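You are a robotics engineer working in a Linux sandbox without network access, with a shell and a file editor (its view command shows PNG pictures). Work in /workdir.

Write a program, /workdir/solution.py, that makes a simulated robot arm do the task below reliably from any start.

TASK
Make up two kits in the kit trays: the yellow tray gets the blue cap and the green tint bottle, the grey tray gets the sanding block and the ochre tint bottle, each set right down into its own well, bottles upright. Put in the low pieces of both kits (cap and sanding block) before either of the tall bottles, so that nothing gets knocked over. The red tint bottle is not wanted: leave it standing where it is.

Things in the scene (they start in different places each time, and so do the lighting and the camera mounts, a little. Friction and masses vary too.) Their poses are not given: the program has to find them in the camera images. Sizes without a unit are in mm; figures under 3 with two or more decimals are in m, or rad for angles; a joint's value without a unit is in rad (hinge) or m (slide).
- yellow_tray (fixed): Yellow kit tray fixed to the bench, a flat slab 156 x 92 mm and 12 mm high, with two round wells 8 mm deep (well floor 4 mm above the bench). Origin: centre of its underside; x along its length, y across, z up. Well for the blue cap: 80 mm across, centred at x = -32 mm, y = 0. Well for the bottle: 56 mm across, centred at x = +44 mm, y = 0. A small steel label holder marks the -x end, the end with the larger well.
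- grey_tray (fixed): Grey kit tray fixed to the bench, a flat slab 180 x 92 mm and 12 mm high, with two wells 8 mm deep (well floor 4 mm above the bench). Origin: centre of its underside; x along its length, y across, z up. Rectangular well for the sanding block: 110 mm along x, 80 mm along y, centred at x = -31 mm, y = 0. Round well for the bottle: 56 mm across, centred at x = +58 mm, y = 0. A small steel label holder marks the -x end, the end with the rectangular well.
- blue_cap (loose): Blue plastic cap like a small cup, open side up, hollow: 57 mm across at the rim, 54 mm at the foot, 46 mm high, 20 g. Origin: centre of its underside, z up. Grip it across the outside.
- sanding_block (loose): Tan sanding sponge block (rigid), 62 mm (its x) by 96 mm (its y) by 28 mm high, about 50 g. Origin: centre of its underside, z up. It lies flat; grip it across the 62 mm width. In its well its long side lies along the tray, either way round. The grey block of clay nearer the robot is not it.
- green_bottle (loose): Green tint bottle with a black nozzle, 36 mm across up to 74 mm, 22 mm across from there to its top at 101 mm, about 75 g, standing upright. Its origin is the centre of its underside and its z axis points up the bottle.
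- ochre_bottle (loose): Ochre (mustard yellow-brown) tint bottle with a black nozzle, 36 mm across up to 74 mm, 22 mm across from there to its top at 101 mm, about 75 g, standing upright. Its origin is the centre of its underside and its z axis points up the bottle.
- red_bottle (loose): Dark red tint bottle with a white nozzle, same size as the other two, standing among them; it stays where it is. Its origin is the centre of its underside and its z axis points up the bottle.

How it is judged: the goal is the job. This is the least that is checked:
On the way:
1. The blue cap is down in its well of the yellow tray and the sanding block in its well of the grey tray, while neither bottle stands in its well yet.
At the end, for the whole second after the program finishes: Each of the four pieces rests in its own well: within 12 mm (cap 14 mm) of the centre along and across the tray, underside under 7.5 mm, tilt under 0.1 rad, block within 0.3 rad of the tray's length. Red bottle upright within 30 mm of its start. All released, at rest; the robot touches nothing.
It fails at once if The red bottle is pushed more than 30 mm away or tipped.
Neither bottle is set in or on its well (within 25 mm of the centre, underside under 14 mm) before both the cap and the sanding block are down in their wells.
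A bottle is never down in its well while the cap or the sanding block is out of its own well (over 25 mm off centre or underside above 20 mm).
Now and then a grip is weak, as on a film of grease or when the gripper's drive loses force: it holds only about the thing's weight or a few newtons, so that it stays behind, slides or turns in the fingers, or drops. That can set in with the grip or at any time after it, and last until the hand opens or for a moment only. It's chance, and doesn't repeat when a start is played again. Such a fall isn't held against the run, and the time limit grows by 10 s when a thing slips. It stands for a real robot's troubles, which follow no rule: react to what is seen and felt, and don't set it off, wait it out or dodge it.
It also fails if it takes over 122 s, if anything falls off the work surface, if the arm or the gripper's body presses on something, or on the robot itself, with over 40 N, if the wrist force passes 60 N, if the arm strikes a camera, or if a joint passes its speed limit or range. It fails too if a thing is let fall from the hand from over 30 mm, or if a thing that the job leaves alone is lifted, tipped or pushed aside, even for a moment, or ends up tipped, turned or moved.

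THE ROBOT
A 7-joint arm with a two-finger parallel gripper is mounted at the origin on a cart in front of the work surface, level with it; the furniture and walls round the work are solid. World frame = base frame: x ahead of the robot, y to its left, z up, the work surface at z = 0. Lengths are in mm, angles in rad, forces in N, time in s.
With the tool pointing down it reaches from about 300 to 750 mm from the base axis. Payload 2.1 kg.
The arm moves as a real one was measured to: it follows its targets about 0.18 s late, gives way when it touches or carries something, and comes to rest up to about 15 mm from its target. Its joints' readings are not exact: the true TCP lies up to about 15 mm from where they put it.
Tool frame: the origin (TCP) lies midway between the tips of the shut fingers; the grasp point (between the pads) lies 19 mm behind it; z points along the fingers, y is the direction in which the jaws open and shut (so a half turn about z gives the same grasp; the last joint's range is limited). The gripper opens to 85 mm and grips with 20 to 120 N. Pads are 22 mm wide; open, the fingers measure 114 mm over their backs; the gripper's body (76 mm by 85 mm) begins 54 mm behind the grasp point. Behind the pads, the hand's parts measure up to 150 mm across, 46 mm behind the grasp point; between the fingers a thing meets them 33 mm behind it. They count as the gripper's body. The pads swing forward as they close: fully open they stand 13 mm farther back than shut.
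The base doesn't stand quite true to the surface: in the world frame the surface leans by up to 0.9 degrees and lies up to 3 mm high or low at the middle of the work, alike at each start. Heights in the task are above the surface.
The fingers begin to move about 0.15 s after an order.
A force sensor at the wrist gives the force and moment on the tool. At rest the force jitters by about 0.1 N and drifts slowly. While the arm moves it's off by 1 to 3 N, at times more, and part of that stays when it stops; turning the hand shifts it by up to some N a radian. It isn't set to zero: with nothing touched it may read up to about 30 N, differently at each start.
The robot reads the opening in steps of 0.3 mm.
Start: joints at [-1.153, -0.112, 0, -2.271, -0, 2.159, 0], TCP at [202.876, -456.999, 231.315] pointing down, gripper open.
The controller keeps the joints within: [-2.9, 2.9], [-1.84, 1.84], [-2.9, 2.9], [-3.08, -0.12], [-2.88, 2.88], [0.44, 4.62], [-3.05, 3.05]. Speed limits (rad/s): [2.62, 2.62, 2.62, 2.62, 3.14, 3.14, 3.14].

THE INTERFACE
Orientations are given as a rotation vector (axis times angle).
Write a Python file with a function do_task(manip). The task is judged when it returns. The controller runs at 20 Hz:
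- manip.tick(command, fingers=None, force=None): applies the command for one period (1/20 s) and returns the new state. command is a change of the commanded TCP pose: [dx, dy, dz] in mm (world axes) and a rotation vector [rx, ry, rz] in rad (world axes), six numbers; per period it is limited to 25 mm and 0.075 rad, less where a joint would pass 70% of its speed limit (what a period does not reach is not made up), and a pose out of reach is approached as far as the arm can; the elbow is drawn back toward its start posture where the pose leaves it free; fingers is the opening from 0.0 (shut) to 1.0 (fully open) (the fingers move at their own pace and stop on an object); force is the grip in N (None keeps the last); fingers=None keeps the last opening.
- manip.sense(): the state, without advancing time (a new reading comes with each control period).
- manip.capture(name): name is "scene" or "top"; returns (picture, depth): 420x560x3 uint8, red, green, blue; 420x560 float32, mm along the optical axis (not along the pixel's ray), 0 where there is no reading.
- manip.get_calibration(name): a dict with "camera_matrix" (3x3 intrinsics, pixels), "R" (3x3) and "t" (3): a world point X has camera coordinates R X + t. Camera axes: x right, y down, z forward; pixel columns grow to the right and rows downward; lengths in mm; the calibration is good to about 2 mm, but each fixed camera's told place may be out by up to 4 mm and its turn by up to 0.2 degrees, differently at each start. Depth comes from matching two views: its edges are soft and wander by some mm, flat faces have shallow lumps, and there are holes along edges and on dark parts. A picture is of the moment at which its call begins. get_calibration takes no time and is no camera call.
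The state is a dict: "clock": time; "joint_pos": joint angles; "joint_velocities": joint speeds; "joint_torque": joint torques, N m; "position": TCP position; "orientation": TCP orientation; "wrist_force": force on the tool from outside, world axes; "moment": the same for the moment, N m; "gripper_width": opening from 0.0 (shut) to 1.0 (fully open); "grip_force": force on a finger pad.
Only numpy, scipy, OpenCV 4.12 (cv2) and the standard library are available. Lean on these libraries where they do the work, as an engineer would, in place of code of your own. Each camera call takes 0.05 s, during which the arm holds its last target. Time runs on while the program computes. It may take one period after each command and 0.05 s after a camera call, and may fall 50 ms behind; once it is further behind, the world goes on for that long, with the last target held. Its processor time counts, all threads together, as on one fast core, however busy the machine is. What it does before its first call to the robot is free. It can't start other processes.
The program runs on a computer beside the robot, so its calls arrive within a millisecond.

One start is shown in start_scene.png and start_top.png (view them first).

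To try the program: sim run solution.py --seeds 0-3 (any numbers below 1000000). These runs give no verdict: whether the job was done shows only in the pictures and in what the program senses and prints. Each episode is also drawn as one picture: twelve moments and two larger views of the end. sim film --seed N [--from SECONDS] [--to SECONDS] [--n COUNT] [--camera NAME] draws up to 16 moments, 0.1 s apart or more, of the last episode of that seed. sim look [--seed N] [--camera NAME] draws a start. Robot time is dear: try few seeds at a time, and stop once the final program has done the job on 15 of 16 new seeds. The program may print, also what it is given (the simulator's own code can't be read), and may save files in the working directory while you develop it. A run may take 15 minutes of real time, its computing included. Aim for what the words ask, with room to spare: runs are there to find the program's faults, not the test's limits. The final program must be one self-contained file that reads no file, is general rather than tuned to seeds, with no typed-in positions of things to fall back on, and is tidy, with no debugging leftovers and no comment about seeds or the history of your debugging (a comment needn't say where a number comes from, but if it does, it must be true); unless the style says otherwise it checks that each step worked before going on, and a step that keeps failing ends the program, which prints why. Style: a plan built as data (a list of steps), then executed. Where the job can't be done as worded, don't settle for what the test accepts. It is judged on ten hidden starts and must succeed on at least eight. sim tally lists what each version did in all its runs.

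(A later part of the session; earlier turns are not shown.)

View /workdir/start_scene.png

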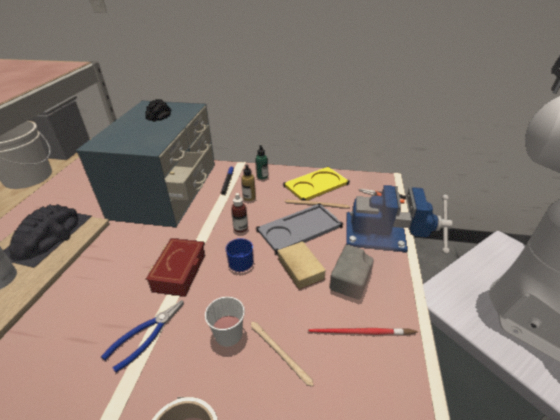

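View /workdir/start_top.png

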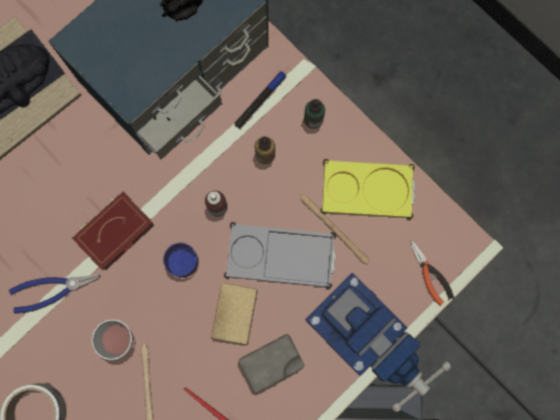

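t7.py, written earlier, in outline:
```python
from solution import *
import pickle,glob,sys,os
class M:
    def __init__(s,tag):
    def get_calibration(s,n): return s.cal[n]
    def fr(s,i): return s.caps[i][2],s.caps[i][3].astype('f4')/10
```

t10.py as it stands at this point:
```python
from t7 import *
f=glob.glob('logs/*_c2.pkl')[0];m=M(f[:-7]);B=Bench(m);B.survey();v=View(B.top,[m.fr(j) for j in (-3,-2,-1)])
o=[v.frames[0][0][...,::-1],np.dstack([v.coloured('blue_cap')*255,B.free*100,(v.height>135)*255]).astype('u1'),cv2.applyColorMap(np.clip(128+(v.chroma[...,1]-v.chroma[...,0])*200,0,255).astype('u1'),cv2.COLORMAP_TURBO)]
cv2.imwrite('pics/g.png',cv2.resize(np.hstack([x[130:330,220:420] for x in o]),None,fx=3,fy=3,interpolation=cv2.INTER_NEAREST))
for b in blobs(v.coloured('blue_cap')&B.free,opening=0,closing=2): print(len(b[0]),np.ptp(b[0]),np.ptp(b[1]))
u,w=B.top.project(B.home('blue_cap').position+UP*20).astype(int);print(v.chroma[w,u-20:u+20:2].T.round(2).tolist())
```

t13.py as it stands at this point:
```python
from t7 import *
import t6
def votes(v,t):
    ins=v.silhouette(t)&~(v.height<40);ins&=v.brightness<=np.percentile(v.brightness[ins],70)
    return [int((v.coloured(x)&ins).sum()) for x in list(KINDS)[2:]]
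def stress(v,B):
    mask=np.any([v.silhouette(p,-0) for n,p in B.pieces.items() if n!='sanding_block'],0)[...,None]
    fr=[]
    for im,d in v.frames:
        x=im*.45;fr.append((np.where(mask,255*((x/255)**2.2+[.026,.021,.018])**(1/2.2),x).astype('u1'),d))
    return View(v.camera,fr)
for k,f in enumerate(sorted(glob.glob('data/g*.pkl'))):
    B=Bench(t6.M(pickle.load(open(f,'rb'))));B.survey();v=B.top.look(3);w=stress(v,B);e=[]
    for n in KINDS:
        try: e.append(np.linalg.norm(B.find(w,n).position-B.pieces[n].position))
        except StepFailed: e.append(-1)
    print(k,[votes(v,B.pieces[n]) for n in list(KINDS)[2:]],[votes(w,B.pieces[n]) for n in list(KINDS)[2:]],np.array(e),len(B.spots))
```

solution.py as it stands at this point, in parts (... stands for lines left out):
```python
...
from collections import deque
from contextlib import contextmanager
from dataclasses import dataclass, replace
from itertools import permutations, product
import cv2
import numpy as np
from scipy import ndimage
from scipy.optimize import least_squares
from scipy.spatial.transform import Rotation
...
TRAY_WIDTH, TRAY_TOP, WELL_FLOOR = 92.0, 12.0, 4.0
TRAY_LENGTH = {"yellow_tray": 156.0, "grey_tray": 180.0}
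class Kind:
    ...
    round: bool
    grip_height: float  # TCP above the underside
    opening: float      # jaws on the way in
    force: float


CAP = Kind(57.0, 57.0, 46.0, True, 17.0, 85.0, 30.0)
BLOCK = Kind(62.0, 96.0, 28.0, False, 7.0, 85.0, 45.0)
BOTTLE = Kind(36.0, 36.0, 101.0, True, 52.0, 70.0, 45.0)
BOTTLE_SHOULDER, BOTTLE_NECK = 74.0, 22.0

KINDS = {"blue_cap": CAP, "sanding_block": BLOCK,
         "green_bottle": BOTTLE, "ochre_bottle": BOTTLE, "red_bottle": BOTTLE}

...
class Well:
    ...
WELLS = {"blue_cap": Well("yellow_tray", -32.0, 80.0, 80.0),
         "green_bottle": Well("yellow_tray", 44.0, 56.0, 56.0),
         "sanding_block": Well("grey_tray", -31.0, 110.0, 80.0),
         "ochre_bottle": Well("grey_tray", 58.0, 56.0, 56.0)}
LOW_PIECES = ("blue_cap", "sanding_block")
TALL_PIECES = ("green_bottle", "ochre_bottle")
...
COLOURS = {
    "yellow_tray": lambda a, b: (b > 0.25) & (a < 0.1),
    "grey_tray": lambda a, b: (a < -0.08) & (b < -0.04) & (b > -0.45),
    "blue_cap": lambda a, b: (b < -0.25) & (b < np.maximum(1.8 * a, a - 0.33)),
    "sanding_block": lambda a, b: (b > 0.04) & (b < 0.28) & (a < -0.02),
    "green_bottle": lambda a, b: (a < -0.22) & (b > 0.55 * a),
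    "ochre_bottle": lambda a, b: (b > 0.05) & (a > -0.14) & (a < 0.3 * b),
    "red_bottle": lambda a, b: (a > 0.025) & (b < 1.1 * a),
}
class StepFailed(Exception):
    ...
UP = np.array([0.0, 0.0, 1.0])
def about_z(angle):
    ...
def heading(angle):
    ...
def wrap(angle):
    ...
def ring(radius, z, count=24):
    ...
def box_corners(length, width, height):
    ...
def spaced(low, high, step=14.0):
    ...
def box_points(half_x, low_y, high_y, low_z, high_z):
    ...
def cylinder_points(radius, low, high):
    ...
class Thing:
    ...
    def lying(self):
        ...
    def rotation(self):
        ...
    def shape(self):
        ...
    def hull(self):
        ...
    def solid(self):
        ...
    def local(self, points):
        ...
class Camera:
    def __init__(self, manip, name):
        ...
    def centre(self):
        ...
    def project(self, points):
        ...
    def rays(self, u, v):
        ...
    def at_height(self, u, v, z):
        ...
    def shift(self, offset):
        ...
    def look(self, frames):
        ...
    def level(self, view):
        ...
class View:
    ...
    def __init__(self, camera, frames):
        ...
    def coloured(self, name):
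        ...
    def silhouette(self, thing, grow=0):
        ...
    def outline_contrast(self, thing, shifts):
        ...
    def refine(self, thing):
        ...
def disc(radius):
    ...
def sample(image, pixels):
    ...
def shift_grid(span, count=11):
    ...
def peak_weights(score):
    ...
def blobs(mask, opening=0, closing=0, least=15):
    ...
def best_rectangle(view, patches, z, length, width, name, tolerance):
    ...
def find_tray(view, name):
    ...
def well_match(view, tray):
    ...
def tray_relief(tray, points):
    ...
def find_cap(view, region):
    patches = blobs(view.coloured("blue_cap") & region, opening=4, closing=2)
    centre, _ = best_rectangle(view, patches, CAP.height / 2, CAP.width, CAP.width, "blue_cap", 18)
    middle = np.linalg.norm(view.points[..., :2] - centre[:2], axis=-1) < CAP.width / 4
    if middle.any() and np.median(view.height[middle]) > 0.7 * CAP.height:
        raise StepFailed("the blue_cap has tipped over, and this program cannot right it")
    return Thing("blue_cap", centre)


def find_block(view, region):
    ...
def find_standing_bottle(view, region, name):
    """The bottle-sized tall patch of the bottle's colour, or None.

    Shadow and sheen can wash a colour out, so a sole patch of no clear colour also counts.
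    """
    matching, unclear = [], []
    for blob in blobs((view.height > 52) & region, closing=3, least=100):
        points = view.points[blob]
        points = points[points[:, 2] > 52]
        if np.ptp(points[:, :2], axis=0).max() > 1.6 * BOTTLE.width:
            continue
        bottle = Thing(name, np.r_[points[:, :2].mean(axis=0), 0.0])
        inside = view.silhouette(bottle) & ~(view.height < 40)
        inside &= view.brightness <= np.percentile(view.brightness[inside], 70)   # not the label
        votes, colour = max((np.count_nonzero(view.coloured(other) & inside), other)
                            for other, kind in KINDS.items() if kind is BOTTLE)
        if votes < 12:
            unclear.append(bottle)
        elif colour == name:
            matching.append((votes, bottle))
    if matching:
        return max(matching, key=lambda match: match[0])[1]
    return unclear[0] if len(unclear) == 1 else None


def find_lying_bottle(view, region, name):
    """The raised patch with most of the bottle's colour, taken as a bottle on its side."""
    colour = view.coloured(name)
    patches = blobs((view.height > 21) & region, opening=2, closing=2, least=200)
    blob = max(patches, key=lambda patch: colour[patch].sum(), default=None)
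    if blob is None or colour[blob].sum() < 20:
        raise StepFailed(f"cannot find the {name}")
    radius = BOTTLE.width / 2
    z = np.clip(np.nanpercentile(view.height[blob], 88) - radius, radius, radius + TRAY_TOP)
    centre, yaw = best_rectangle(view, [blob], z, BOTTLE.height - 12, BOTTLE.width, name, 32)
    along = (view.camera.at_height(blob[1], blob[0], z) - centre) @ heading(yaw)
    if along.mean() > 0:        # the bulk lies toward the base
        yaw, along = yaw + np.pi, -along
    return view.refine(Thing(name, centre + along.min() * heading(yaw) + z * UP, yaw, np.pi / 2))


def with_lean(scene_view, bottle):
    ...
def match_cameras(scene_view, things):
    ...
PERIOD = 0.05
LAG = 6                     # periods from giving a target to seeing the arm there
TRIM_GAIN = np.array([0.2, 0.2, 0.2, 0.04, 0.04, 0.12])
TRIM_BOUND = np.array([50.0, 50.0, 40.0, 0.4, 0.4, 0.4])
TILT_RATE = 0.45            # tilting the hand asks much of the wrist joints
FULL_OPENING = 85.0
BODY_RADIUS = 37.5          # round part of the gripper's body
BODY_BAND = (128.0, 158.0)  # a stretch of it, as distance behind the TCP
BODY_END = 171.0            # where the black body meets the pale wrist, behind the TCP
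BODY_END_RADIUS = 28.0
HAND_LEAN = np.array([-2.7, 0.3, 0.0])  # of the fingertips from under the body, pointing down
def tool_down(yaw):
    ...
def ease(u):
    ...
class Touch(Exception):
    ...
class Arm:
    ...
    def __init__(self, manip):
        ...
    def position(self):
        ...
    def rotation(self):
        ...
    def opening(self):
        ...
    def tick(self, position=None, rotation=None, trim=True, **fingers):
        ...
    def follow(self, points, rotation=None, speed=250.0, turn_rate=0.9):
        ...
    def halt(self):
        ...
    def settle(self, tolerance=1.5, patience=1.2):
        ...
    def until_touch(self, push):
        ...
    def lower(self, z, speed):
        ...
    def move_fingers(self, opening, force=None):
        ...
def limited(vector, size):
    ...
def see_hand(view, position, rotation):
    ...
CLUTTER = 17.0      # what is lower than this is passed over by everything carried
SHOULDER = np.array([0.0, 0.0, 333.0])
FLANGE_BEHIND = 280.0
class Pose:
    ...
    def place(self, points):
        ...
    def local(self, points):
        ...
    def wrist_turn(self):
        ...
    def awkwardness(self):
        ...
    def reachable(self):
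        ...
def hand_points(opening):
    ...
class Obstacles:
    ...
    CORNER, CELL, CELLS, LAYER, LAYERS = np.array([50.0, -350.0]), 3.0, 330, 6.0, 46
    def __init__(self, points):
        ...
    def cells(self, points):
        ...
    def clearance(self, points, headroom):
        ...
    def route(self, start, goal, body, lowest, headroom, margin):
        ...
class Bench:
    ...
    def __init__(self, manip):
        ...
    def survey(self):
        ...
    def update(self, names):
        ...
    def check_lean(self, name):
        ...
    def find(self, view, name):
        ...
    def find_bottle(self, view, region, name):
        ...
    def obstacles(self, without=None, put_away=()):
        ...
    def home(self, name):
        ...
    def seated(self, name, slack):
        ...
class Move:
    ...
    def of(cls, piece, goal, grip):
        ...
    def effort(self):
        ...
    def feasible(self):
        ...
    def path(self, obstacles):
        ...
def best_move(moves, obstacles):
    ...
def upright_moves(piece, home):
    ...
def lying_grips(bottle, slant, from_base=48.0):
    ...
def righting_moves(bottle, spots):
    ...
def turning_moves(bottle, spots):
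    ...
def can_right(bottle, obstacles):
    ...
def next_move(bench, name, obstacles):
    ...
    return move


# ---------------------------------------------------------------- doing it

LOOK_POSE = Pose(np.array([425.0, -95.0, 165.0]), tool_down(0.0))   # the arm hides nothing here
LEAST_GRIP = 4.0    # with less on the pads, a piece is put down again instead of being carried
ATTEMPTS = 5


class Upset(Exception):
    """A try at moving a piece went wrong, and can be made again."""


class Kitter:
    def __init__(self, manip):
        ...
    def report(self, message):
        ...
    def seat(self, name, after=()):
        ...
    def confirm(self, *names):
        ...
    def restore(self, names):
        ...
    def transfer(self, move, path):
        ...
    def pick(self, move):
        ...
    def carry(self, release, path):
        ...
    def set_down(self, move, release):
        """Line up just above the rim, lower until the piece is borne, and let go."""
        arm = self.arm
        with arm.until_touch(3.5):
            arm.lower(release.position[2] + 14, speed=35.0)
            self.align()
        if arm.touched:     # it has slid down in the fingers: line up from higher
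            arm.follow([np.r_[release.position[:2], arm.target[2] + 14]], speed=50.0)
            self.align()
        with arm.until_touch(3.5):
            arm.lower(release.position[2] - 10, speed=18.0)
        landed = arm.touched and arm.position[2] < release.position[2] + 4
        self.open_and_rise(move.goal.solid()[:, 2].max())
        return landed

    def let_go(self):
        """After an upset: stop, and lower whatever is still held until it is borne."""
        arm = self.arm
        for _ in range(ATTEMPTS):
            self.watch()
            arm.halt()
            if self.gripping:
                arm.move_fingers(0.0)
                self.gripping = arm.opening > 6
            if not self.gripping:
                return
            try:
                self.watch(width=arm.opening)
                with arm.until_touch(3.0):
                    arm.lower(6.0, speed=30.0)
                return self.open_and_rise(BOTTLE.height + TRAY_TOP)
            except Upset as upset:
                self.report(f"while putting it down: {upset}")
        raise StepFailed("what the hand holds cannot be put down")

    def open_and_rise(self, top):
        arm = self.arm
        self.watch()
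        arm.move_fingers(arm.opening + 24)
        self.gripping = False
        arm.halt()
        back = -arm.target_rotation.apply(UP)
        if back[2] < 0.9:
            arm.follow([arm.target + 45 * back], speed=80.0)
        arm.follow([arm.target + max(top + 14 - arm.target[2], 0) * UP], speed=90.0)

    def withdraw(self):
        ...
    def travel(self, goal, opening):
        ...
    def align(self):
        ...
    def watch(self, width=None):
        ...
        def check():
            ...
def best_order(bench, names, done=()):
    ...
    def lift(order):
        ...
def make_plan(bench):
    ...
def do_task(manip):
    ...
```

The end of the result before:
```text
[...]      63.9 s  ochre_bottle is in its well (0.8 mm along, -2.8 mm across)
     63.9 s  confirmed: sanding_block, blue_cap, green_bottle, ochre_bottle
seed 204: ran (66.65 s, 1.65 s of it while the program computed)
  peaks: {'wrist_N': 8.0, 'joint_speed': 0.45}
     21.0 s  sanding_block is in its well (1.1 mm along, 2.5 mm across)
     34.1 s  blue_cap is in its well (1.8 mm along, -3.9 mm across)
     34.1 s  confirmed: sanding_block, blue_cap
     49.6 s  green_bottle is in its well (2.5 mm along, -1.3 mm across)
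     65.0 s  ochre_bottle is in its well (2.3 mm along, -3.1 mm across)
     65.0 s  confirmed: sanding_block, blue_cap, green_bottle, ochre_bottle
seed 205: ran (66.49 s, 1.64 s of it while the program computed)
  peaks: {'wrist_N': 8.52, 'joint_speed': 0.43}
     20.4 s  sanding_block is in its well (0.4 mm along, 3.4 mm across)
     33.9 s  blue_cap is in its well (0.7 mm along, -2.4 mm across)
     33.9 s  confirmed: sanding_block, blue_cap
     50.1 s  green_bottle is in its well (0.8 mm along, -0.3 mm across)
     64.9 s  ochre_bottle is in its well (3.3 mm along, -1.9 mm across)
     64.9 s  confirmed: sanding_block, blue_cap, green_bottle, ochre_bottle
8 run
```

```bash
cd /workdir; rm -f logs/*_c*.pkl; sim run dev.py --seeds 100 | tail -5; cat > t10.py <<'E'
from t7 import *
f=glob.glob('logs/*_c2.pkl')[0];m=M(f[:-7]);B=Bench(m);B.survey()
tops=[j for j,c in enumerate(m.caps) if c[0]=='top'];v=View(B.top,[m.fr(j) for j in tops[-3:]]);t=B.home('green_bottle')
ins=v.silhouette(t)&~(v.height<40);ins&=v.brightness<=np.percentile(v.brightness[ins],70)
print([int((v.coloured(x)&ins).sum()) for x in list(KINDS)[2:]])
u,w=B.top.project(t.position+UP*50).astype(int)
o=[v.frames[0][0][...,::-1],np.dstack([ins*150,v.coloured('green_bottle')*255,v.coloured('ochre_bottle')*255]).astype('u1'),cv2.applyColorMap(np.clip(np.nan_to_num(v.height)*2.5,0,255).astype('u1'),cv2.COLORMAP_TURBO)]
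cv2.imwrite('pics/g.png',cv2.resize(np.hstack([x[w-30:w+30,u-30:u+30] for x in o]),None,fx=9,fy=9,interpolation=cv2.INTER_NEAREST))
print((v.chroma[w,u-13:u+13].T*100).round().astype(int))
E
python3 t10.py
```

View /workdir/pics/g.png

```text
     33.4 s  confirmed: sanding_block, blue_cap
     49.8 s  stopped: cannot find the green_bottle
    logs/r200.1
seed 100 drawn, picture: /workdir/pics/film_60_100.png
1 run
[70, 68, 0]
[[-23 -24 -24 -25 -29 -38 -37 -33 -19 -12 -12 -12 -11 -10 -11 -11 -10 -12 -12 -16 -21 -25 -27 -25 -24 -24]
 [ 46  45  43  38  17  -2  -4  -1   3   5   6   8  10  12  10  11  11  11   9   8   8   6   4  16  37  44]]
```

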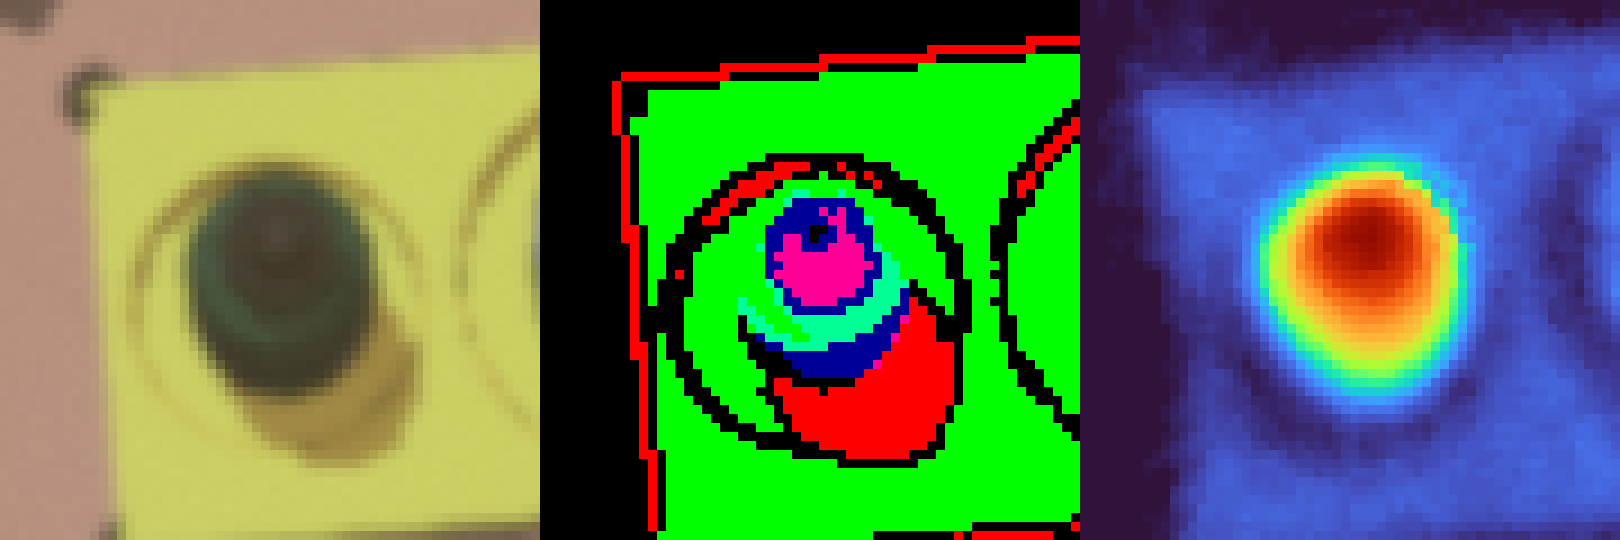

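```bash
cd /workdir; python3 - <<'E'
exec(open('ed.py').read())
between('''    """The bottle-sized tall patch of''',"    for blob in blobs((view.height > 52)",'''    """The bottle-sized tall patch of the bottle's colour, or None.

    Shadow and glare can falsify a colour, so a patch is also taken if no other can be meant.
    """
    patches = []
''')
between("        if votes < 12:","def find_lying_bottle",'''        patches.append((votes, colour if votes >= 12 else None, bottle))
    matching = [patch for patch in patches if patch[1] == name]
    unclear = [patch for patch in patches if patch[1] is None]
    if matching:
        return max(matching, key=lambda patch: patch[0])[2]
    return next((group[0][2] for group in (patches, unclear) if len(group) == 1), None)


''')
rep('''    blob = max(patches, key=lambda patch: colour[patch].sum(), default=None)
    if blob is None or colour[blob].sum() < 20:
        raise StepFailed(f"cannot find the {name}")
''','''    if not patches:
        raise StepFailed(f"cannot find the {name}")
    blob = max(patches, key=lambda patch: colour[patch].sum())
''')
rep('''"blue_cap", 18)
    middle = np.linalg.norm(view.points[..., :2] - centre[:2], axis=-1) < CAP.width / 4
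''','''"blue_cap", 28)
    cap = view.refine(Thing("blue_cap", centre))
    middle = np.linalg.norm(view.points[..., :2] - cap.position[:2], axis=-1) < CAP.width / 4
''')
rep('''    return Thing("blue_cap", centre)
''','''    return cap
''')
save()
E
cat > t14.py <<'E'
from t7 import *
f=glob.glob('logs/*_c2.pkl')[0];m=M(f[:-7]);B=Bench(m);B.survey()
tops=[j for j,c in enumerate(m.caps) if c[0]=='top'];v=View(B.top,[m.fr(j) for j in tops[-3:]])
for n in KINDS: B.pieces[n]=B.find(v,n);print(n,B.pieces[n].position, n in WELLS and B.seated(n,0))
print([(len(b[0]),np.ptp(b[0]),np.ptp(b[1])) for b in blobs(v.coloured('blue_cap'),opening=4,closing=2)])
E
python3 t14.py; python3 t13.py | cut -d']' -f9- | tr '\n' ' '; sim run solution.py --seeds 100,300-305 2>&1 | grep -v -e drawn -e printed: | sed 's/ (forces.*limit)//'
```

```text
blue_cap [443.1 176.    4. ] True
sanding_block [555.   27.9   4. ] True
green_bottle [434.2 253.1   4. ] True
ochre_bottle [606.9 235.    0. ] False
red_bottle [521.5 321.    0. ] False
[(695, np.int64(29), np.int64(29))]
 [-1.   0.   0.3  0.5  0.8] 293  [0.7 0.1 0.2 0.5 0.5] 303  [1.2 0.  0.7 0.7 0.5] 278  [1.3 0.  0.5 0.6 0.2] 300  [0.4 0.1 0.2 0.8 0.8] 259  [0.6 0.1 0.2 0.7 0.7] 302  [0.4 0.  0.1 0.6 0.6] 298  [0.9 0.  0.1 0.3 0.9] 297  [-1.   0.   0.4  0.5  0.6] 292  [0.1 0.1 0.3 0.2 0. ] 287  [0.8 0.1 0.5 0.8 0.8] 260  [1.1 0.1 0.1 0.3 0.8] 294  [0.8 0.  0.1 0.3 1.4] 289  [0.3 0.  0.1 0.3 0.4] 291  [0.2 0.  0.3 0.3 0.3] 291  [0.1 0.  0.2 0.3 0.5] 302  [0.2 0.1 0.3 0.7 0.2] 316  [0.6 0.  0.3 0.2 0.4] 289  [0.9 0.1 0.4 0.8 1. ] 303  [0.1 0.  0.4 0.2 0.2] 273  [-1.   0.   0.5  0.6  0.2] 290  [0.1 0.1 0.1 0.6 0.2] 263  [-1.   0.   0.4  0.6  0.8] 287  [0.6 0.  0.2 0.6 0.6] 278 seed 100: ran (65.1 s, 1.65 s of it while the program computed)
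  peaks: {'wrist_N': 8.27, 'joint_speed': 0.44}
     18.6 s  sanding_block is in its well (-0.4 mm along, -3.6 mm across)
     32.9 s  blue_cap is in its well (-2.1 mm along, -2.0 mm across)
     32.9 s  confirmed: sanding_block, blue_cap
     49.0 s  green_bottle is in its well (-0.8 mm along, -1.0 mm across)
     63.5 s  ochre_bottle is in its well (0.7 mm along, -3.0 mm across)
     63.5 s  confirmed: sanding_block, blue_cap, green_bottle, ochre_bottle
seed 300: ran (63.25 s, 1.75 s of it while the program computed)
  peaks: {'wrist_N': 8.26, 'joint_speed': 0.41}
     18.1 s  blue_cap is in its well (0.2 mm along, -1.4 mm across)
     33.0 s  sanding_block is in its well (0.3 mm along, -0.0 mm across)
     33.0 s  confirmed: blue_cap, sanding_block
     48.0 s  green_bottle is in its well (2.2 mm along, -1.5 mm across)
     61.6 s  ochre_bottle is in its well (0.7 mm along, -3.0 mm across)
     61.6 s  confirmed: blue_cap, sanding_block, green_bottle, ochre_bottle
seed 301: ran (18.39 s, 1.32 s of it while the program computed)
  peaks: {'wrist_N': 60.72, 'joint_speed': 0.4}
     18.4 s  stopped: the hand ran into something
seed 302: ran (64.8 s, 1.9 s of it while the program computed)
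  peaks: {'wrist_N': 10.48, 'joint_speed': 0.45}
     19.4 s  blue_cap is in its well (0.1 mm along, -0.1 mm across)
     33.2 s  sanding_block is in its well (0.9 mm along, -1.9 mm across)
     33.2 s  confirmed: blue_cap, sanding_block
     48.2 s  green_bottle is in its well (-0.4 mm along, -0.6 mm across)
     63.2 s  ochre_bottle is in its well (0.3 mm along, -4.1 mm across)
     63.2 s  confirmed: blue_cap, sanding_block, green_bottle, ochre_bottle
seed 303: ran (65.03 s, 1.78 s of it while the program computed)
  peaks: {'wrist_N': 7.87, 'joint_speed': 0.44}
     18.5 s  blue_cap is in its well (0.2 mm along, -2.9 mm across)
     33.6 s  sanding_block is in its well (-1.0 mm along, -0.7 mm across)
     33.6 s  confirmed: blue_cap, sanding_block
     48.1 s  green_bottle is in its well (0.1 mm along, -0.0 mm across)
     63.4 s  ochre_bottle is in its well (-0.5 mm along, -2.0 mm across)
     63.4 s  confirmed: blue_cap, sanding_block, green_bottle, ochre_bottle
seed 304: ran (65.18 s, 1.73 s of it while the program computed)
  peaks: {'wrist_N': 9.62, 'joint_speed': 0.45}
     20.2 s  sanding_block is in its well (-1.8 mm along, 3.7 mm across)
     34.2 s  blue_cap is in its well (-0.1 mm along, -2.5 mm across)
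     34.2 s  confirmed: sanding_block, blue_cap
     49.0 s  green_bottle is in its well (0.5 mm along, 0.9 mm across)
     63.6 s  ochre_bottle is in its well (2.6 mm along, -1.7 mm across)
     63.6 s  confirmed: sanding_block, blue_cap, green_bottle, ochre_bottle
seed 305: ran (65.73 s, 1.58 s of it while the program computed)
  peaks: {'wrist_N': 7.09, 'joint_speed': 0.44}
     19.3 s  blue_cap is in its well (0.4 mm along, -1.2 mm across)
     34.9 s  sanding_block is in its well (-1.5 mm along, -1.0 mm across)
     34.9 s  confirmed: blue_cap, sanding_block
     49.8 s  green_bottle is in its well (3.4 mm along, -0.2 mm across)
     64.1 s  ochre_bottle is in its well (-0.2 mm along, -2.1 mm across)
     64.1 s  confirmed: blue_cap, sanding_block, green_bottle, ochre_bottle
7 run
```

```bash
cd /workdir; sim film --seed 301 --from 10.5 --to 18.4 --n 16; ls pics | grep 301
```

```text
picture: /workdir/pics/part_4_301.png
film_67_301.png
part_4_301.png
```

View /workdir/pics/part_4_301.png

View /workdir/pics/film_67_301.png

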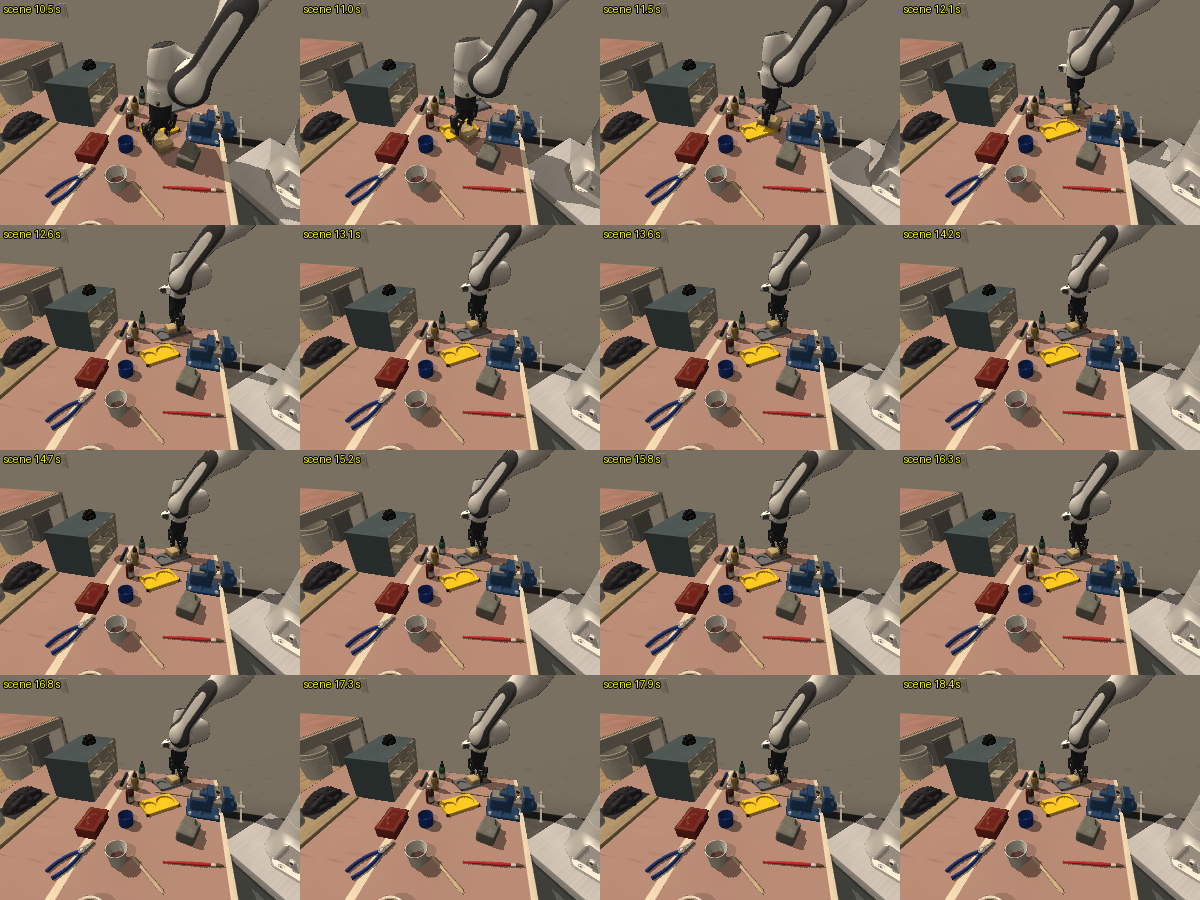

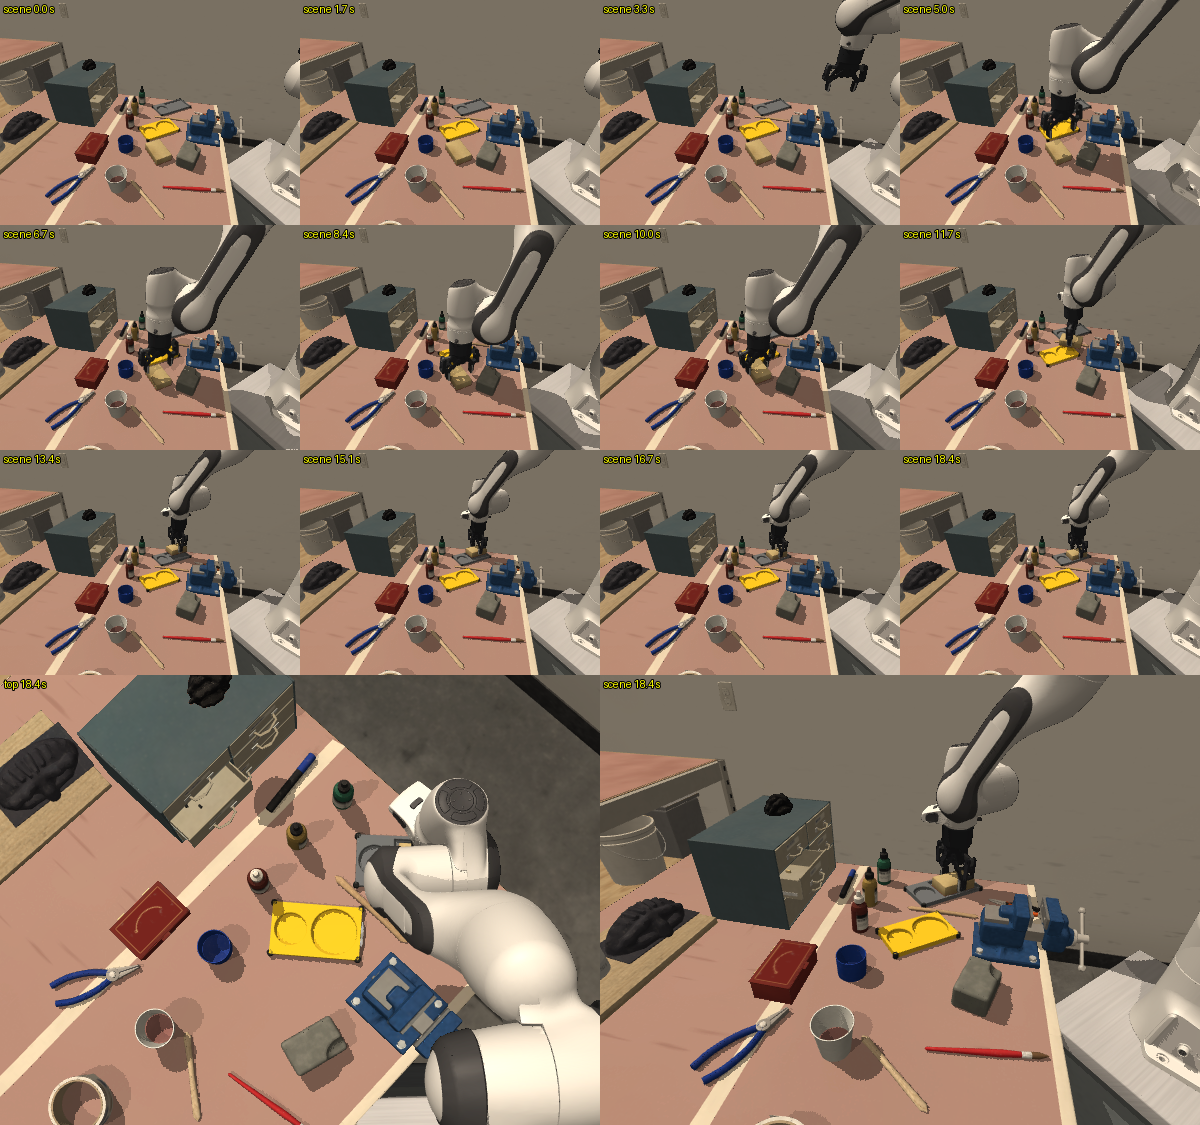

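```bash
cd /workdir; cat > grease.py <<'E'
import sys;sys.path.insert(0,'/workdir')
import solution,numpy as np
def do_task(m):
    low=solution.Arm.lower;st={}
    def lower(a,z,speed):
        if speed==18.0 and a.opening>58:
            z0=a.target[2];low(a,z0-11,speed);a.tick(fingers=(a.opening+2)/85)
        low(a,z,speed)
    solution.Arm.lower=lower
    k=solution.Kitter(m);k.bench.survey();mf=k.arm.move_fingers
    def mf2(o,f=None):
        mf(o,f);print('fingers',round(o),round(k.arm.opening,1),k.arm.position.round(1),k.arm.state['wrist_force'].round())
    k.arm.move_fingers=mf2
    try: k.seat('sanding_block')
    except Exception as e: print(repr(e))
E
sim run grease.py --seeds 301
python3 - <<'E'
exec(open('ed.py').read())
rep("False, 7.0, 85.0, 45.0)","False, 8.5, 85.0, 45.0)")
rep("ATTEMPTS = 5\n","LOWEST_TCP = 8.0    # a piece may slide up in the fingers, but they must not follow it into a well\nRELEASE_TCP = 12.0  # from here up the fingers open clear of a well's walls\nATTEMPTS = 5\n")
rep("arm.lower(release.position[2] - 10, speed=18.0)","arm.lower(max(release.position[2] - 10, LOWEST_TCP), speed=18.0)")
rep("arm.lower(6.0, speed=30.0)","arm.lower(LOWEST_TCP, speed=30.0)")
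rep('''        arm.move_fingers(arm.opening + 24)
''','''        if arm.position[2] < RELEASE_TCP - 2:
            arm.follow([np.r_[arm.target[:2], RELEASE_TCP]])
            arm.settle(tolerance=1.5, patience=1.0)
        wide = min(arm.opening + 24, FULL_OPENING)
        arm.move_fingers(wide)
        if arm.opening < wide - 6:      # their backs have met something: do not stay wedged
            arm.move_fingers(arm.opening - 3)
''')
save()
E
sim run grease.py --seeds 301-302
```

```text
seed 301: ran (17.86 s, 0.38 s of it while the program computed)
  peaks (forces smoothed over 0.04 s; joint_speed as a share of its limit): {'wrist_N': 60.74, 'joint_speed': 0.4}
  printed:
    fingers 0 60.8 [325.6 301.3   7.4] [-1. -9.  7.]
    fingers 88 69.3 [554.3  20.3   1.3] [-5. -8. 10.]
    Upset('the hand ran into something')
seed 301 drawn, picture: /workdir/pics/film_68_301.png
1 run
seed 301: ran (22.37 s, 0.38 s of it while the program computed)
  peaks (forces smoothed over 0.04 s; joint_speed as a share of its limit): {'wrist_N': 8.77, 'joint_speed': 0.4}
  printed:
    fingers 0 60.6 [325.6 301.3   8.9] [-1. -8.  7.]
    fingers 85 85.1 [558.   20.5  12.6] [-1. -8.  7.]
     20.9 s  sanding_block is in its well (3.1 mm along, -2.5 mm across)
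seed 302: ran (20.63 s, 0.38 s of it while the program computed)
  peaks (forces smoothed over 0.04 s; joint_speed as a share of its limit): {'wrist_N': 11.4, 'joint_speed': 0.41}
  printed:
    fingers 0 60.6 [321.8 300.3   8.8] [-5. 10.  2.]
    fingers 85 85.1 [422.7 175.5  12.6] [-5. 10.  3.]
     19.2 s  sanding_block is in its well (1.2 mm along, -1.3 mm across)
seed 301 drawn, picture: /workdir/pics/film_70_301.png
seed 302 drawn, picture: /workdir/pics/film_70_302.png
2 run
```

```bash
cd /workdir; awk 'length>100' solution.py; sim run solution.py --seeds 400-407 2>&1 | grep -v -e drawn -e printed: | sed 's/ (forces.*limit)//'
```

```text
seed 400: ran (64.45 s, 1.8 s of it while the program computed)
  peaks: {'wrist_N': 11.12, 'joint_speed': 0.53}
     19.5 s  blue_cap is in its well (0.8 mm along, -1.4 mm across)
     33.2 s  sanding_block is in its well (-0.6 mm along, -1.4 mm across)
     33.2 s  confirmed: blue_cap, sanding_block
     48.1 s  green_bottle is in its well (0.4 mm along, -0.4 mm across)
     62.9 s  ochre_bottle is in its well (-0.7 mm along, -2.9 mm across)
     62.9 s  confirmed: blue_cap, sanding_block, green_bottle, ochre_bottle
seed 401: ran (64.66 s, 1.91 s of it while the program computed)
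  peaks: {'wrist_N': 6.85, 'joint_speed': 0.44}
     18.4 s  blue_cap is in its well (1.4 mm along, -1.1 mm across)
     33.7 s  sanding_block is in its well (-0.4 mm along, -0.7 mm across)
     33.7 s  confirmed: blue_cap, sanding_block
     48.3 s  green_bottle is in its well (1.2 mm along, -0.1 mm across)
     63.1 s  ochre_bottle is in its well (-0.7 mm along, -2.8 mm across)
     63.1 s  confirmed: blue_cap, sanding_block, green_bottle, ochre_bottle
seed 402: ran (65.99 s, 2.04 s of it while the program computed)
  peaks: {'wrist_N': 10.28, 'joint_speed': 0.42}
     19.5 s  blue_cap is in its well (-0.2 mm along, 0.7 mm across)
     33.4 s  sanding_block is in its well (-0.6 mm along, -0.7 mm across)
     33.4 s  confirmed: blue_cap, sanding_block
     49.6 s  ochre_bottle is in its well (-0.0 mm along, -4.0 mm across)
     64.4 s  green_bottle is in its well (4.9 mm along, -0.2 mm across)
     64.4 s  confirmed: blue_cap, sanding_block, ochre_bottle, green_bottle
seed 403: ran (78.74 s, 2.14 s of it while the program computed)
  peaks: {'wrist_N': 8.32, 'joint_speed': 0.44}
     19.2 s  blue_cap is in its well (-2.0 mm along, -0.8 mm across)
     34.9 s  sanding_block is in its well (-1.3 mm along, 0.4 mm across)
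     34.9 s  confirmed: blue_cap, sanding_block
     42.4 s  green_bottle: the grip is too weak (4 N)
     46.4 s  green_bottle is not in its well (211.2 mm along, -2.3 mm across)
     61.1 s  green_bottle is in its well (2.0 mm along, 1.0 mm across)
     77.1 s  ochre_bottle is in its well (-1.4 mm along, -0.2 mm across)
     77.1 s  confirmed: blue_cap, sanding_block, green_bottle, ochre_bottle
seed 404: ran (74.87 s, 1.82 s of it while the program computed)
  peaks: {'wrist_N': 6.98, 'joint_speed': 0.42}
     20.9 s  sanding_block is in its well (2.6 mm along, 2.5 mm across)
     26.8 s  blue_cap: the grip is too weak (2 N)
     31.1 s  blue_cap is not in its well (123.3 mm along, 115.2 mm across)
     44.8 s  blue_cap is in its well (-0.4 mm along, -1.5 mm across)
     44.8 s  confirmed: sanding_block, blue_cap
     59.9 s  green_bottle is in its well (3.1 mm along, -1.4 mm across)
     73.3 s  ochre_bottle is in its well (2.0 mm along, -1.4 mm across)
     73.3 s  confirmed: sanding_block, blue_cap, green_bottle, ochre_bottle
seed 405: ran (74.78 s, 2.08 s of it while the program computed)
  peaks: {'wrist_N': 9.04, 'joint_speed': 0.4}
     19.1 s  sanding_block is in its well (3.8 mm along, -2.3 mm across)
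     33.8 s  blue_cap is in its well (-0.4 mm along, -2.6 mm across)
     33.8 s  confirmed: sanding_block, blue_cap
     49.6 s  green_bottle is in its well (-0.9 mm along, -1.3 mm across)
     55.5 s  ochre_bottle: the grip is too weak (2 N)
     59.1 s  ochre_bottle is not in its well (189.8 mm along, 45.3 mm across)
     73.2 s  ochre_bottle is in its well (2.6 mm along, -3.3 mm across)
     73.2 s  confirmed: sanding_block, blue_cap, green_bottle, ochre_bottle
seed 406: ran (65.73 s, 1.78 s of it while the program computed)
  peaks: {'wrist_N': 10.23, 'joint_speed': 0.42}
     20.0 s  sanding_block is in its well (1.4 mm along, 0.6 mm across)
     34.6 s  blue_cap is in its well (-0.4 mm along, -2.1 mm across)
     34.6 s  confirmed: sanding_block, blue_cap
     49.8 s  green_bottle is in its well (3.6 mm along, -1.8 mm across)
     64.1 s  ochre_bottle is in its well (0.4 mm along, -3.2 mm across)
     64.1 s  confirmed: sanding_block, blue_cap, green_bottle, ochre_bottle
seed 407: ran (64.02 s, 1.62 s of it while the program computed)
  peaks: {'wrist_N': 7.93, 'joint_speed': 0.41}
     19.4 s  sanding_block is in its well (0.4 mm along, 1.4 mm across)
     32.7 s  blue_cap is in its well (0.6 mm along, -3.8 mm across)
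     32.7 s  confirmed: sanding_block, blue_cap
     49.2 s  green_bottle is in its well (-1.6 mm along, -0.8 mm across)
     62.4 s  ochre_bottle is in its well (-1.6 mm along, -0.5 mm across)
     62.4 s  confirmed: sanding_block, blue_cap, green_bottle, ochre_bottle
8 run
```

```bash
cd /workdir && sim run solution.py --seeds 408-415 2>&1 | grep -v -e drawn -e printed: | sed 's/ (forces.*limit)//'
```

```text
seed 408: ran (66.65 s, 1.9 s of it while the program computed)
  peaks: {'wrist_N': 11.26, 'joint_speed': 0.45}
     19.3 s  sanding_block is in its well (1.4 mm along, -4.0 mm across)
     34.7 s  blue_cap is in its well (-2.9 mm along, -2.3 mm across)
     34.7 s  confirmed: sanding_block, blue_cap
     51.3 s  green_bottle is in its well (1.2 mm along, -1.3 mm across)
     65.0 s  ochre_bottle is in its well (-0.6 mm along, -1.3 mm across)
     65.0 s  confirmed: sanding_block, blue_cap, green_bottle, ochre_bottle
seed 409: ran (63.95 s, 1.55 s of it while the program computed)
  peaks: {'wrist_N': 7.93, 'joint_speed': 0.41}
     20.6 s  sanding_block is in its well (2.2 mm along, -0.0 mm across)
     34.0 s  blue_cap is in its well (-0.3 mm along, -4.2 mm across)
     34.0 s  confirmed: sanding_block, blue_cap
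     48.0 s  green_bottle is in its well (0.5 mm along, -0.5 mm across)
     62.4 s  ochre_bottle is in its well (1.1 mm along, -4.0 mm across)
     62.4 s  confirmed: sanding_block, blue_cap, green_bottle, ochre_bottle
seed 410: ran (64.42 s, 1.72 s of it while the program computed)
  peaks: {'wrist_N': 8.74, 'joint_speed': 0.45}
     20.4 s  sanding_block is in its well (-2.0 mm along, 1.8 mm across)
     33.8 s  blue_cap is in its well (-0.6 mm along, -4.2 mm across)
     33.8 s  confirmed: sanding_block, blue_cap
     48.2 s  green_bottle is in its well (2.3 mm along, -1.1 mm across)
     62.8 s  ochre_bottle is in its well (0.4 mm along, -2.6 mm across)
     62.8 s  confirmed: sanding_block, blue_cap, green_bottle, ochre_bottle
seed 411: ran (66.19 s, 1.74 s of it while the program computed)
  peaks: {'wrist_N': 8.24, 'joint_speed': 0.53}
     18.6 s  blue_cap is in its well (2.1 mm along, -0.2 mm across)
     33.5 s  sanding_block is in its well (0.0 mm along, -0.7 mm across)
     33.5 s  confirmed: blue_cap, sanding_block
     48.7 s  green_bottle is in its well (3.6 mm along, -0.8 mm across)
     64.6 s  ochre_bottle is in its well (-1.5 mm along, -3.8 mm across)
     64.6 s  confirmed: blue_cap, sanding_block, green_bottle, ochre_bottle
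seed 412: ran (66.29 s, 1.84 s of it while the program computed)
  peaks: {'wrist_N': 10.8, 'joint_speed': 0.46}
     19.9 s  sanding_block is in its well (1.4 mm along, 1.1 mm across)
     35.1 s  blue_cap is in its well (-0.9 mm along, -2.7 mm across)
     35.1 s  confirmed: sanding_block, blue_cap
     50.4 s  green_bottle is in its well (1.5 mm along, 0.9 mm across)
     64.7 s  ochre_bottle is in its well (0.5 mm along, -2.6 mm across)
     64.7 s  confirmed: sanding_block, blue_cap, green_bottle, ochre_bottle
seed 413: ran (64.96 s, 1.71 s of it while the program computed)
  peaks: {'wrist_N': 10.47, 'joint_speed': 0.42}
     19.8 s  sanding_block is in its well (-0.7 mm along, 1.9 mm across)
     34.4 s  blue_cap is in its well (-1.6 mm along, -1.9 mm across)
     34.4 s  confirmed: sanding_block, blue_cap
     49.1 s  green_bottle is in its well (2.0 mm along, 0.2 mm across)
     63.4 s  ochre_bottle is in its well (-1.7 mm along, -1.1 mm across)
     63.4 s  confirmed: sanding_block, blue_cap, green_bottle, ochre_bottle
seed 414: ran (64.82 s, 1.67 s of it while the program computed)
  peaks: {'wrist_N': 11.29, 'joint_speed': 0.44}
     19.1 s  sanding_block is in its well (-1.5 mm along, 2.6 mm across)
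     33.8 s  blue_cap is in its well (-0.6 mm along, -3.1 mm across)
     33.8 s  confirmed: sanding_block, blue_cap
     48.7 s  green_bottle is in its well (3.2 mm along, -2.0 mm across)
     63.2 s  ochre_bottle is in its well (2.4 mm along, -1.2 mm across)
     63.2 s  confirmed: sanding_block, blue_cap, green_bottle, ochre_bottle
seed 415: ran (64.09 s, 1.74 s of it while the program computed)
  peaks: {'wrist_N': 9.3, 'joint_speed': 0.44}
     20.3 s  sanding_block is in its well (1.6 mm along, 3.1 mm across)
     34.2 s  blue_cap is in its well (-2.2 mm along, -0.7 mm across)
     34.2 s  confirmed: sanding_block, blue_cap
     48.7 s  green_bottle is in its well (1.3 mm along, -0.4 mm across)
     62.5 s  ochre_bottle is in its well (0.9 mm along, -1.4 mm across)
     62.5 s  confirmed: sanding_block, blue_cap, green_bottle, ochre_bottle
8 run
```

```bash
cd /workdir && sim tally; ls pics | grep -E '_4[01][0-9]'; wc -l solution.py
```

```text
versions 1-5: 31 runs
version 6, dev.py: 2 runs, on seeds 0-1; peak wrist force 10 N, highest fall 0 mm, largest shift of a thing to be left alone 0 mm
version 7, dev.py: 4 runs, on seeds 2-5; peak wrist force 11 N, highest fall 0 mm, largest shift of a thing to be left alone 0 mm
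version 8, drop1.py: 2 runs, on seeds 6-7; peak wrist force 11 N, highest fall 103 mm, largest shift of a thing to be left alone 0 mm
version 9, drop1.py: 2 runs, on seeds 8-9; peak wrist force 8 N, highest fall 31 mm, largest shift of a thing to be left alone 0 mm
version 10, drop2.py: 2 runs, on seeds 10-11; peak wrist force 30 N, highest fall 13 mm, largest shift of a thing to be left alone 0 mm
version 11, drop2.py: 3 runs, on seeds 12-14; peak wrist force 8 N, highest fall 12 mm, largest shift of a thing to be left alone 0 mm
version 12, solution.py: 4 runs, on seeds 100-103; peak wrist force 10 N, highest fall 0 mm, largest shift of a thing to be left alone 0 mm
version 13, dev.py: 2 runs, on seeds 100,102; peak wrist force 9 N, highest fall 0 mm, largest shift of a thing to be left alone 0 mm
version 14, solution.py: 8 runs, on seeds 100,102,200-205; peak wrist force 10 N, highest fall 0 mm, largest shift of a thing to be left alone 0 mm
version 15, solution.py: 7 runs, on seeds 100,300-305; peak wrist force 61 N, highest fall 0 mm, largest shift of a thing to be left alone 0 mm
version 16, grease.py: 3 runs, on seeds 301-302; peak wrist force 61 N, highest fall 2 mm, largest shift of a thing to be left alone 0 mm
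version 17, solution.py as it stands: 16 runs, on seeds 400-415; peak wrist force 11 N, highest fall 0 mm, largest shift of a thing to be left alone 0 mm
film_78_400.png
film_78_401.png
film_78_402.png
film_78_403.png
film_78_404.png
film_78_405.png
film_78_406.png
film_78_407.png
film_86_408.png
film_86_409.png
film_86_410.png
film_86_411.png
film_86_412.png
film_86_413.png
film_86_414.png
film_86_415.png
1132 solution.py
```

View /workdir/pics/film_86_411.png

View /workdir/pics/film_78_404.png

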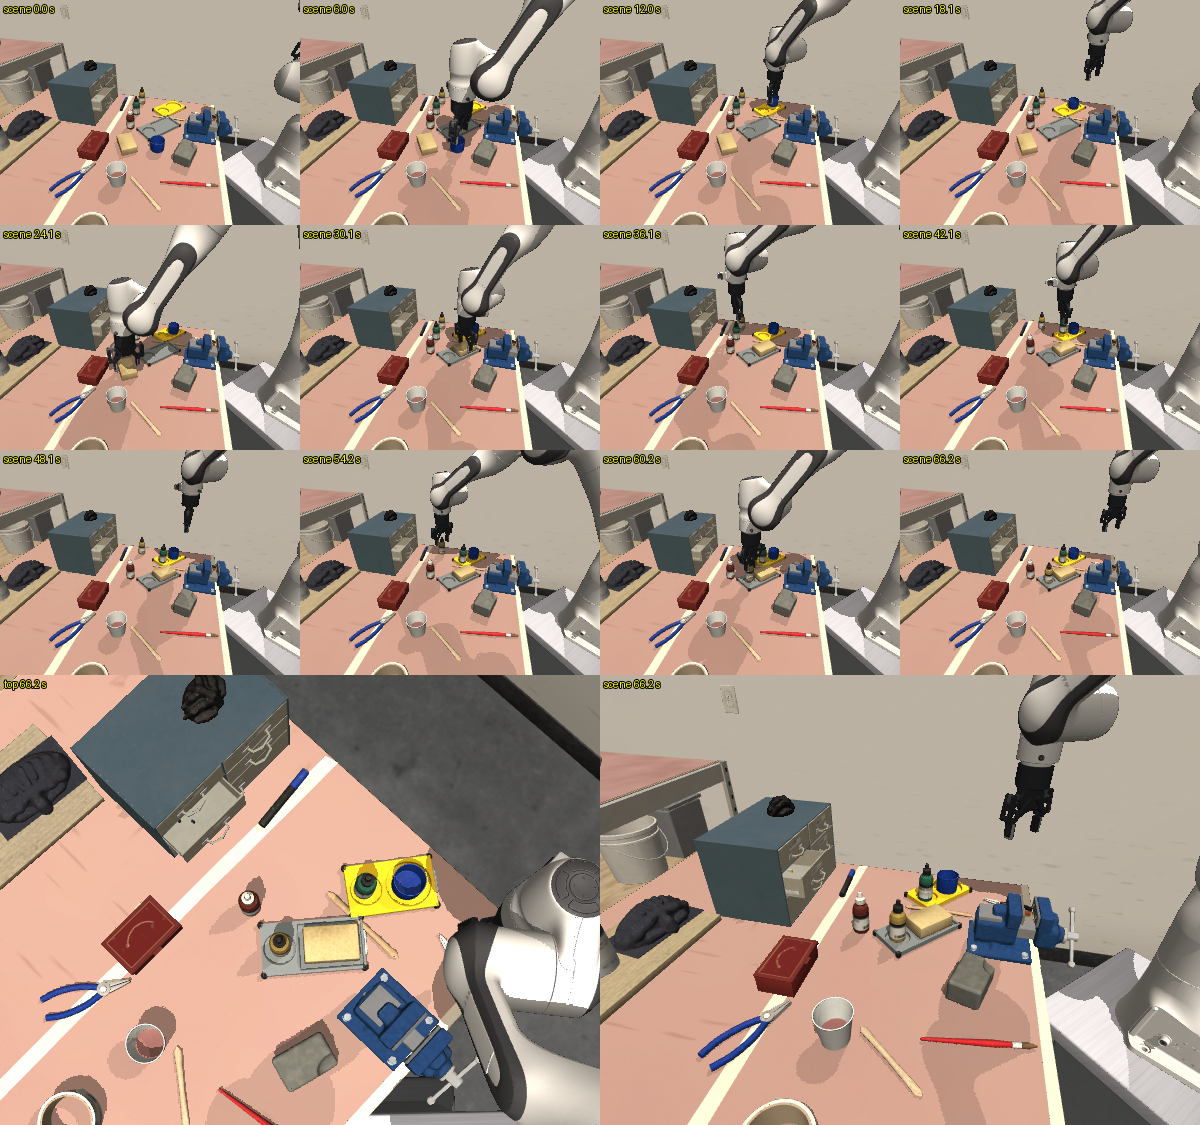

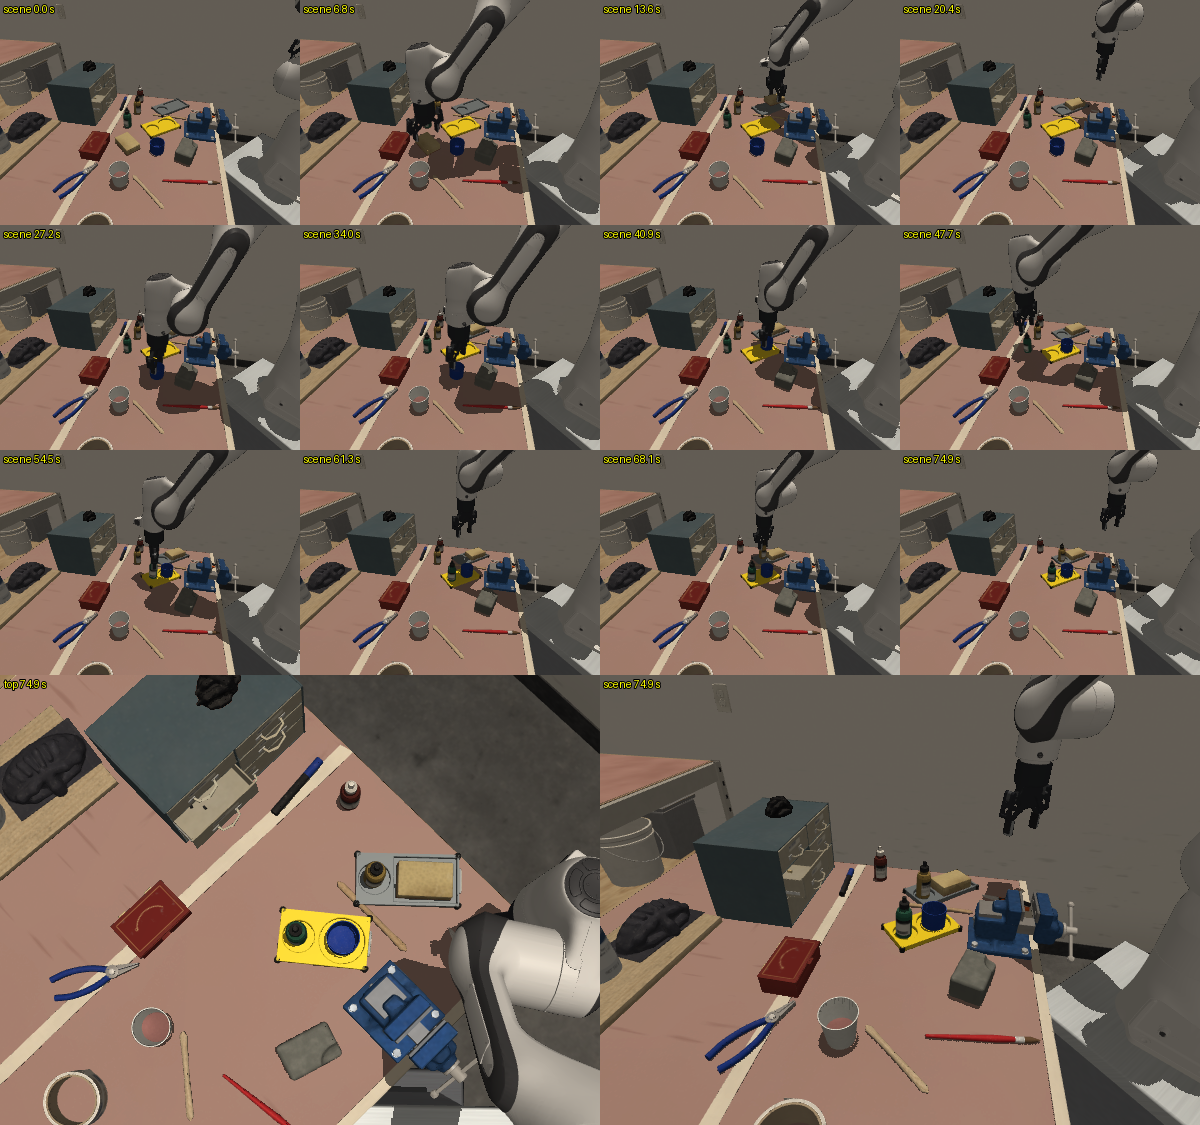

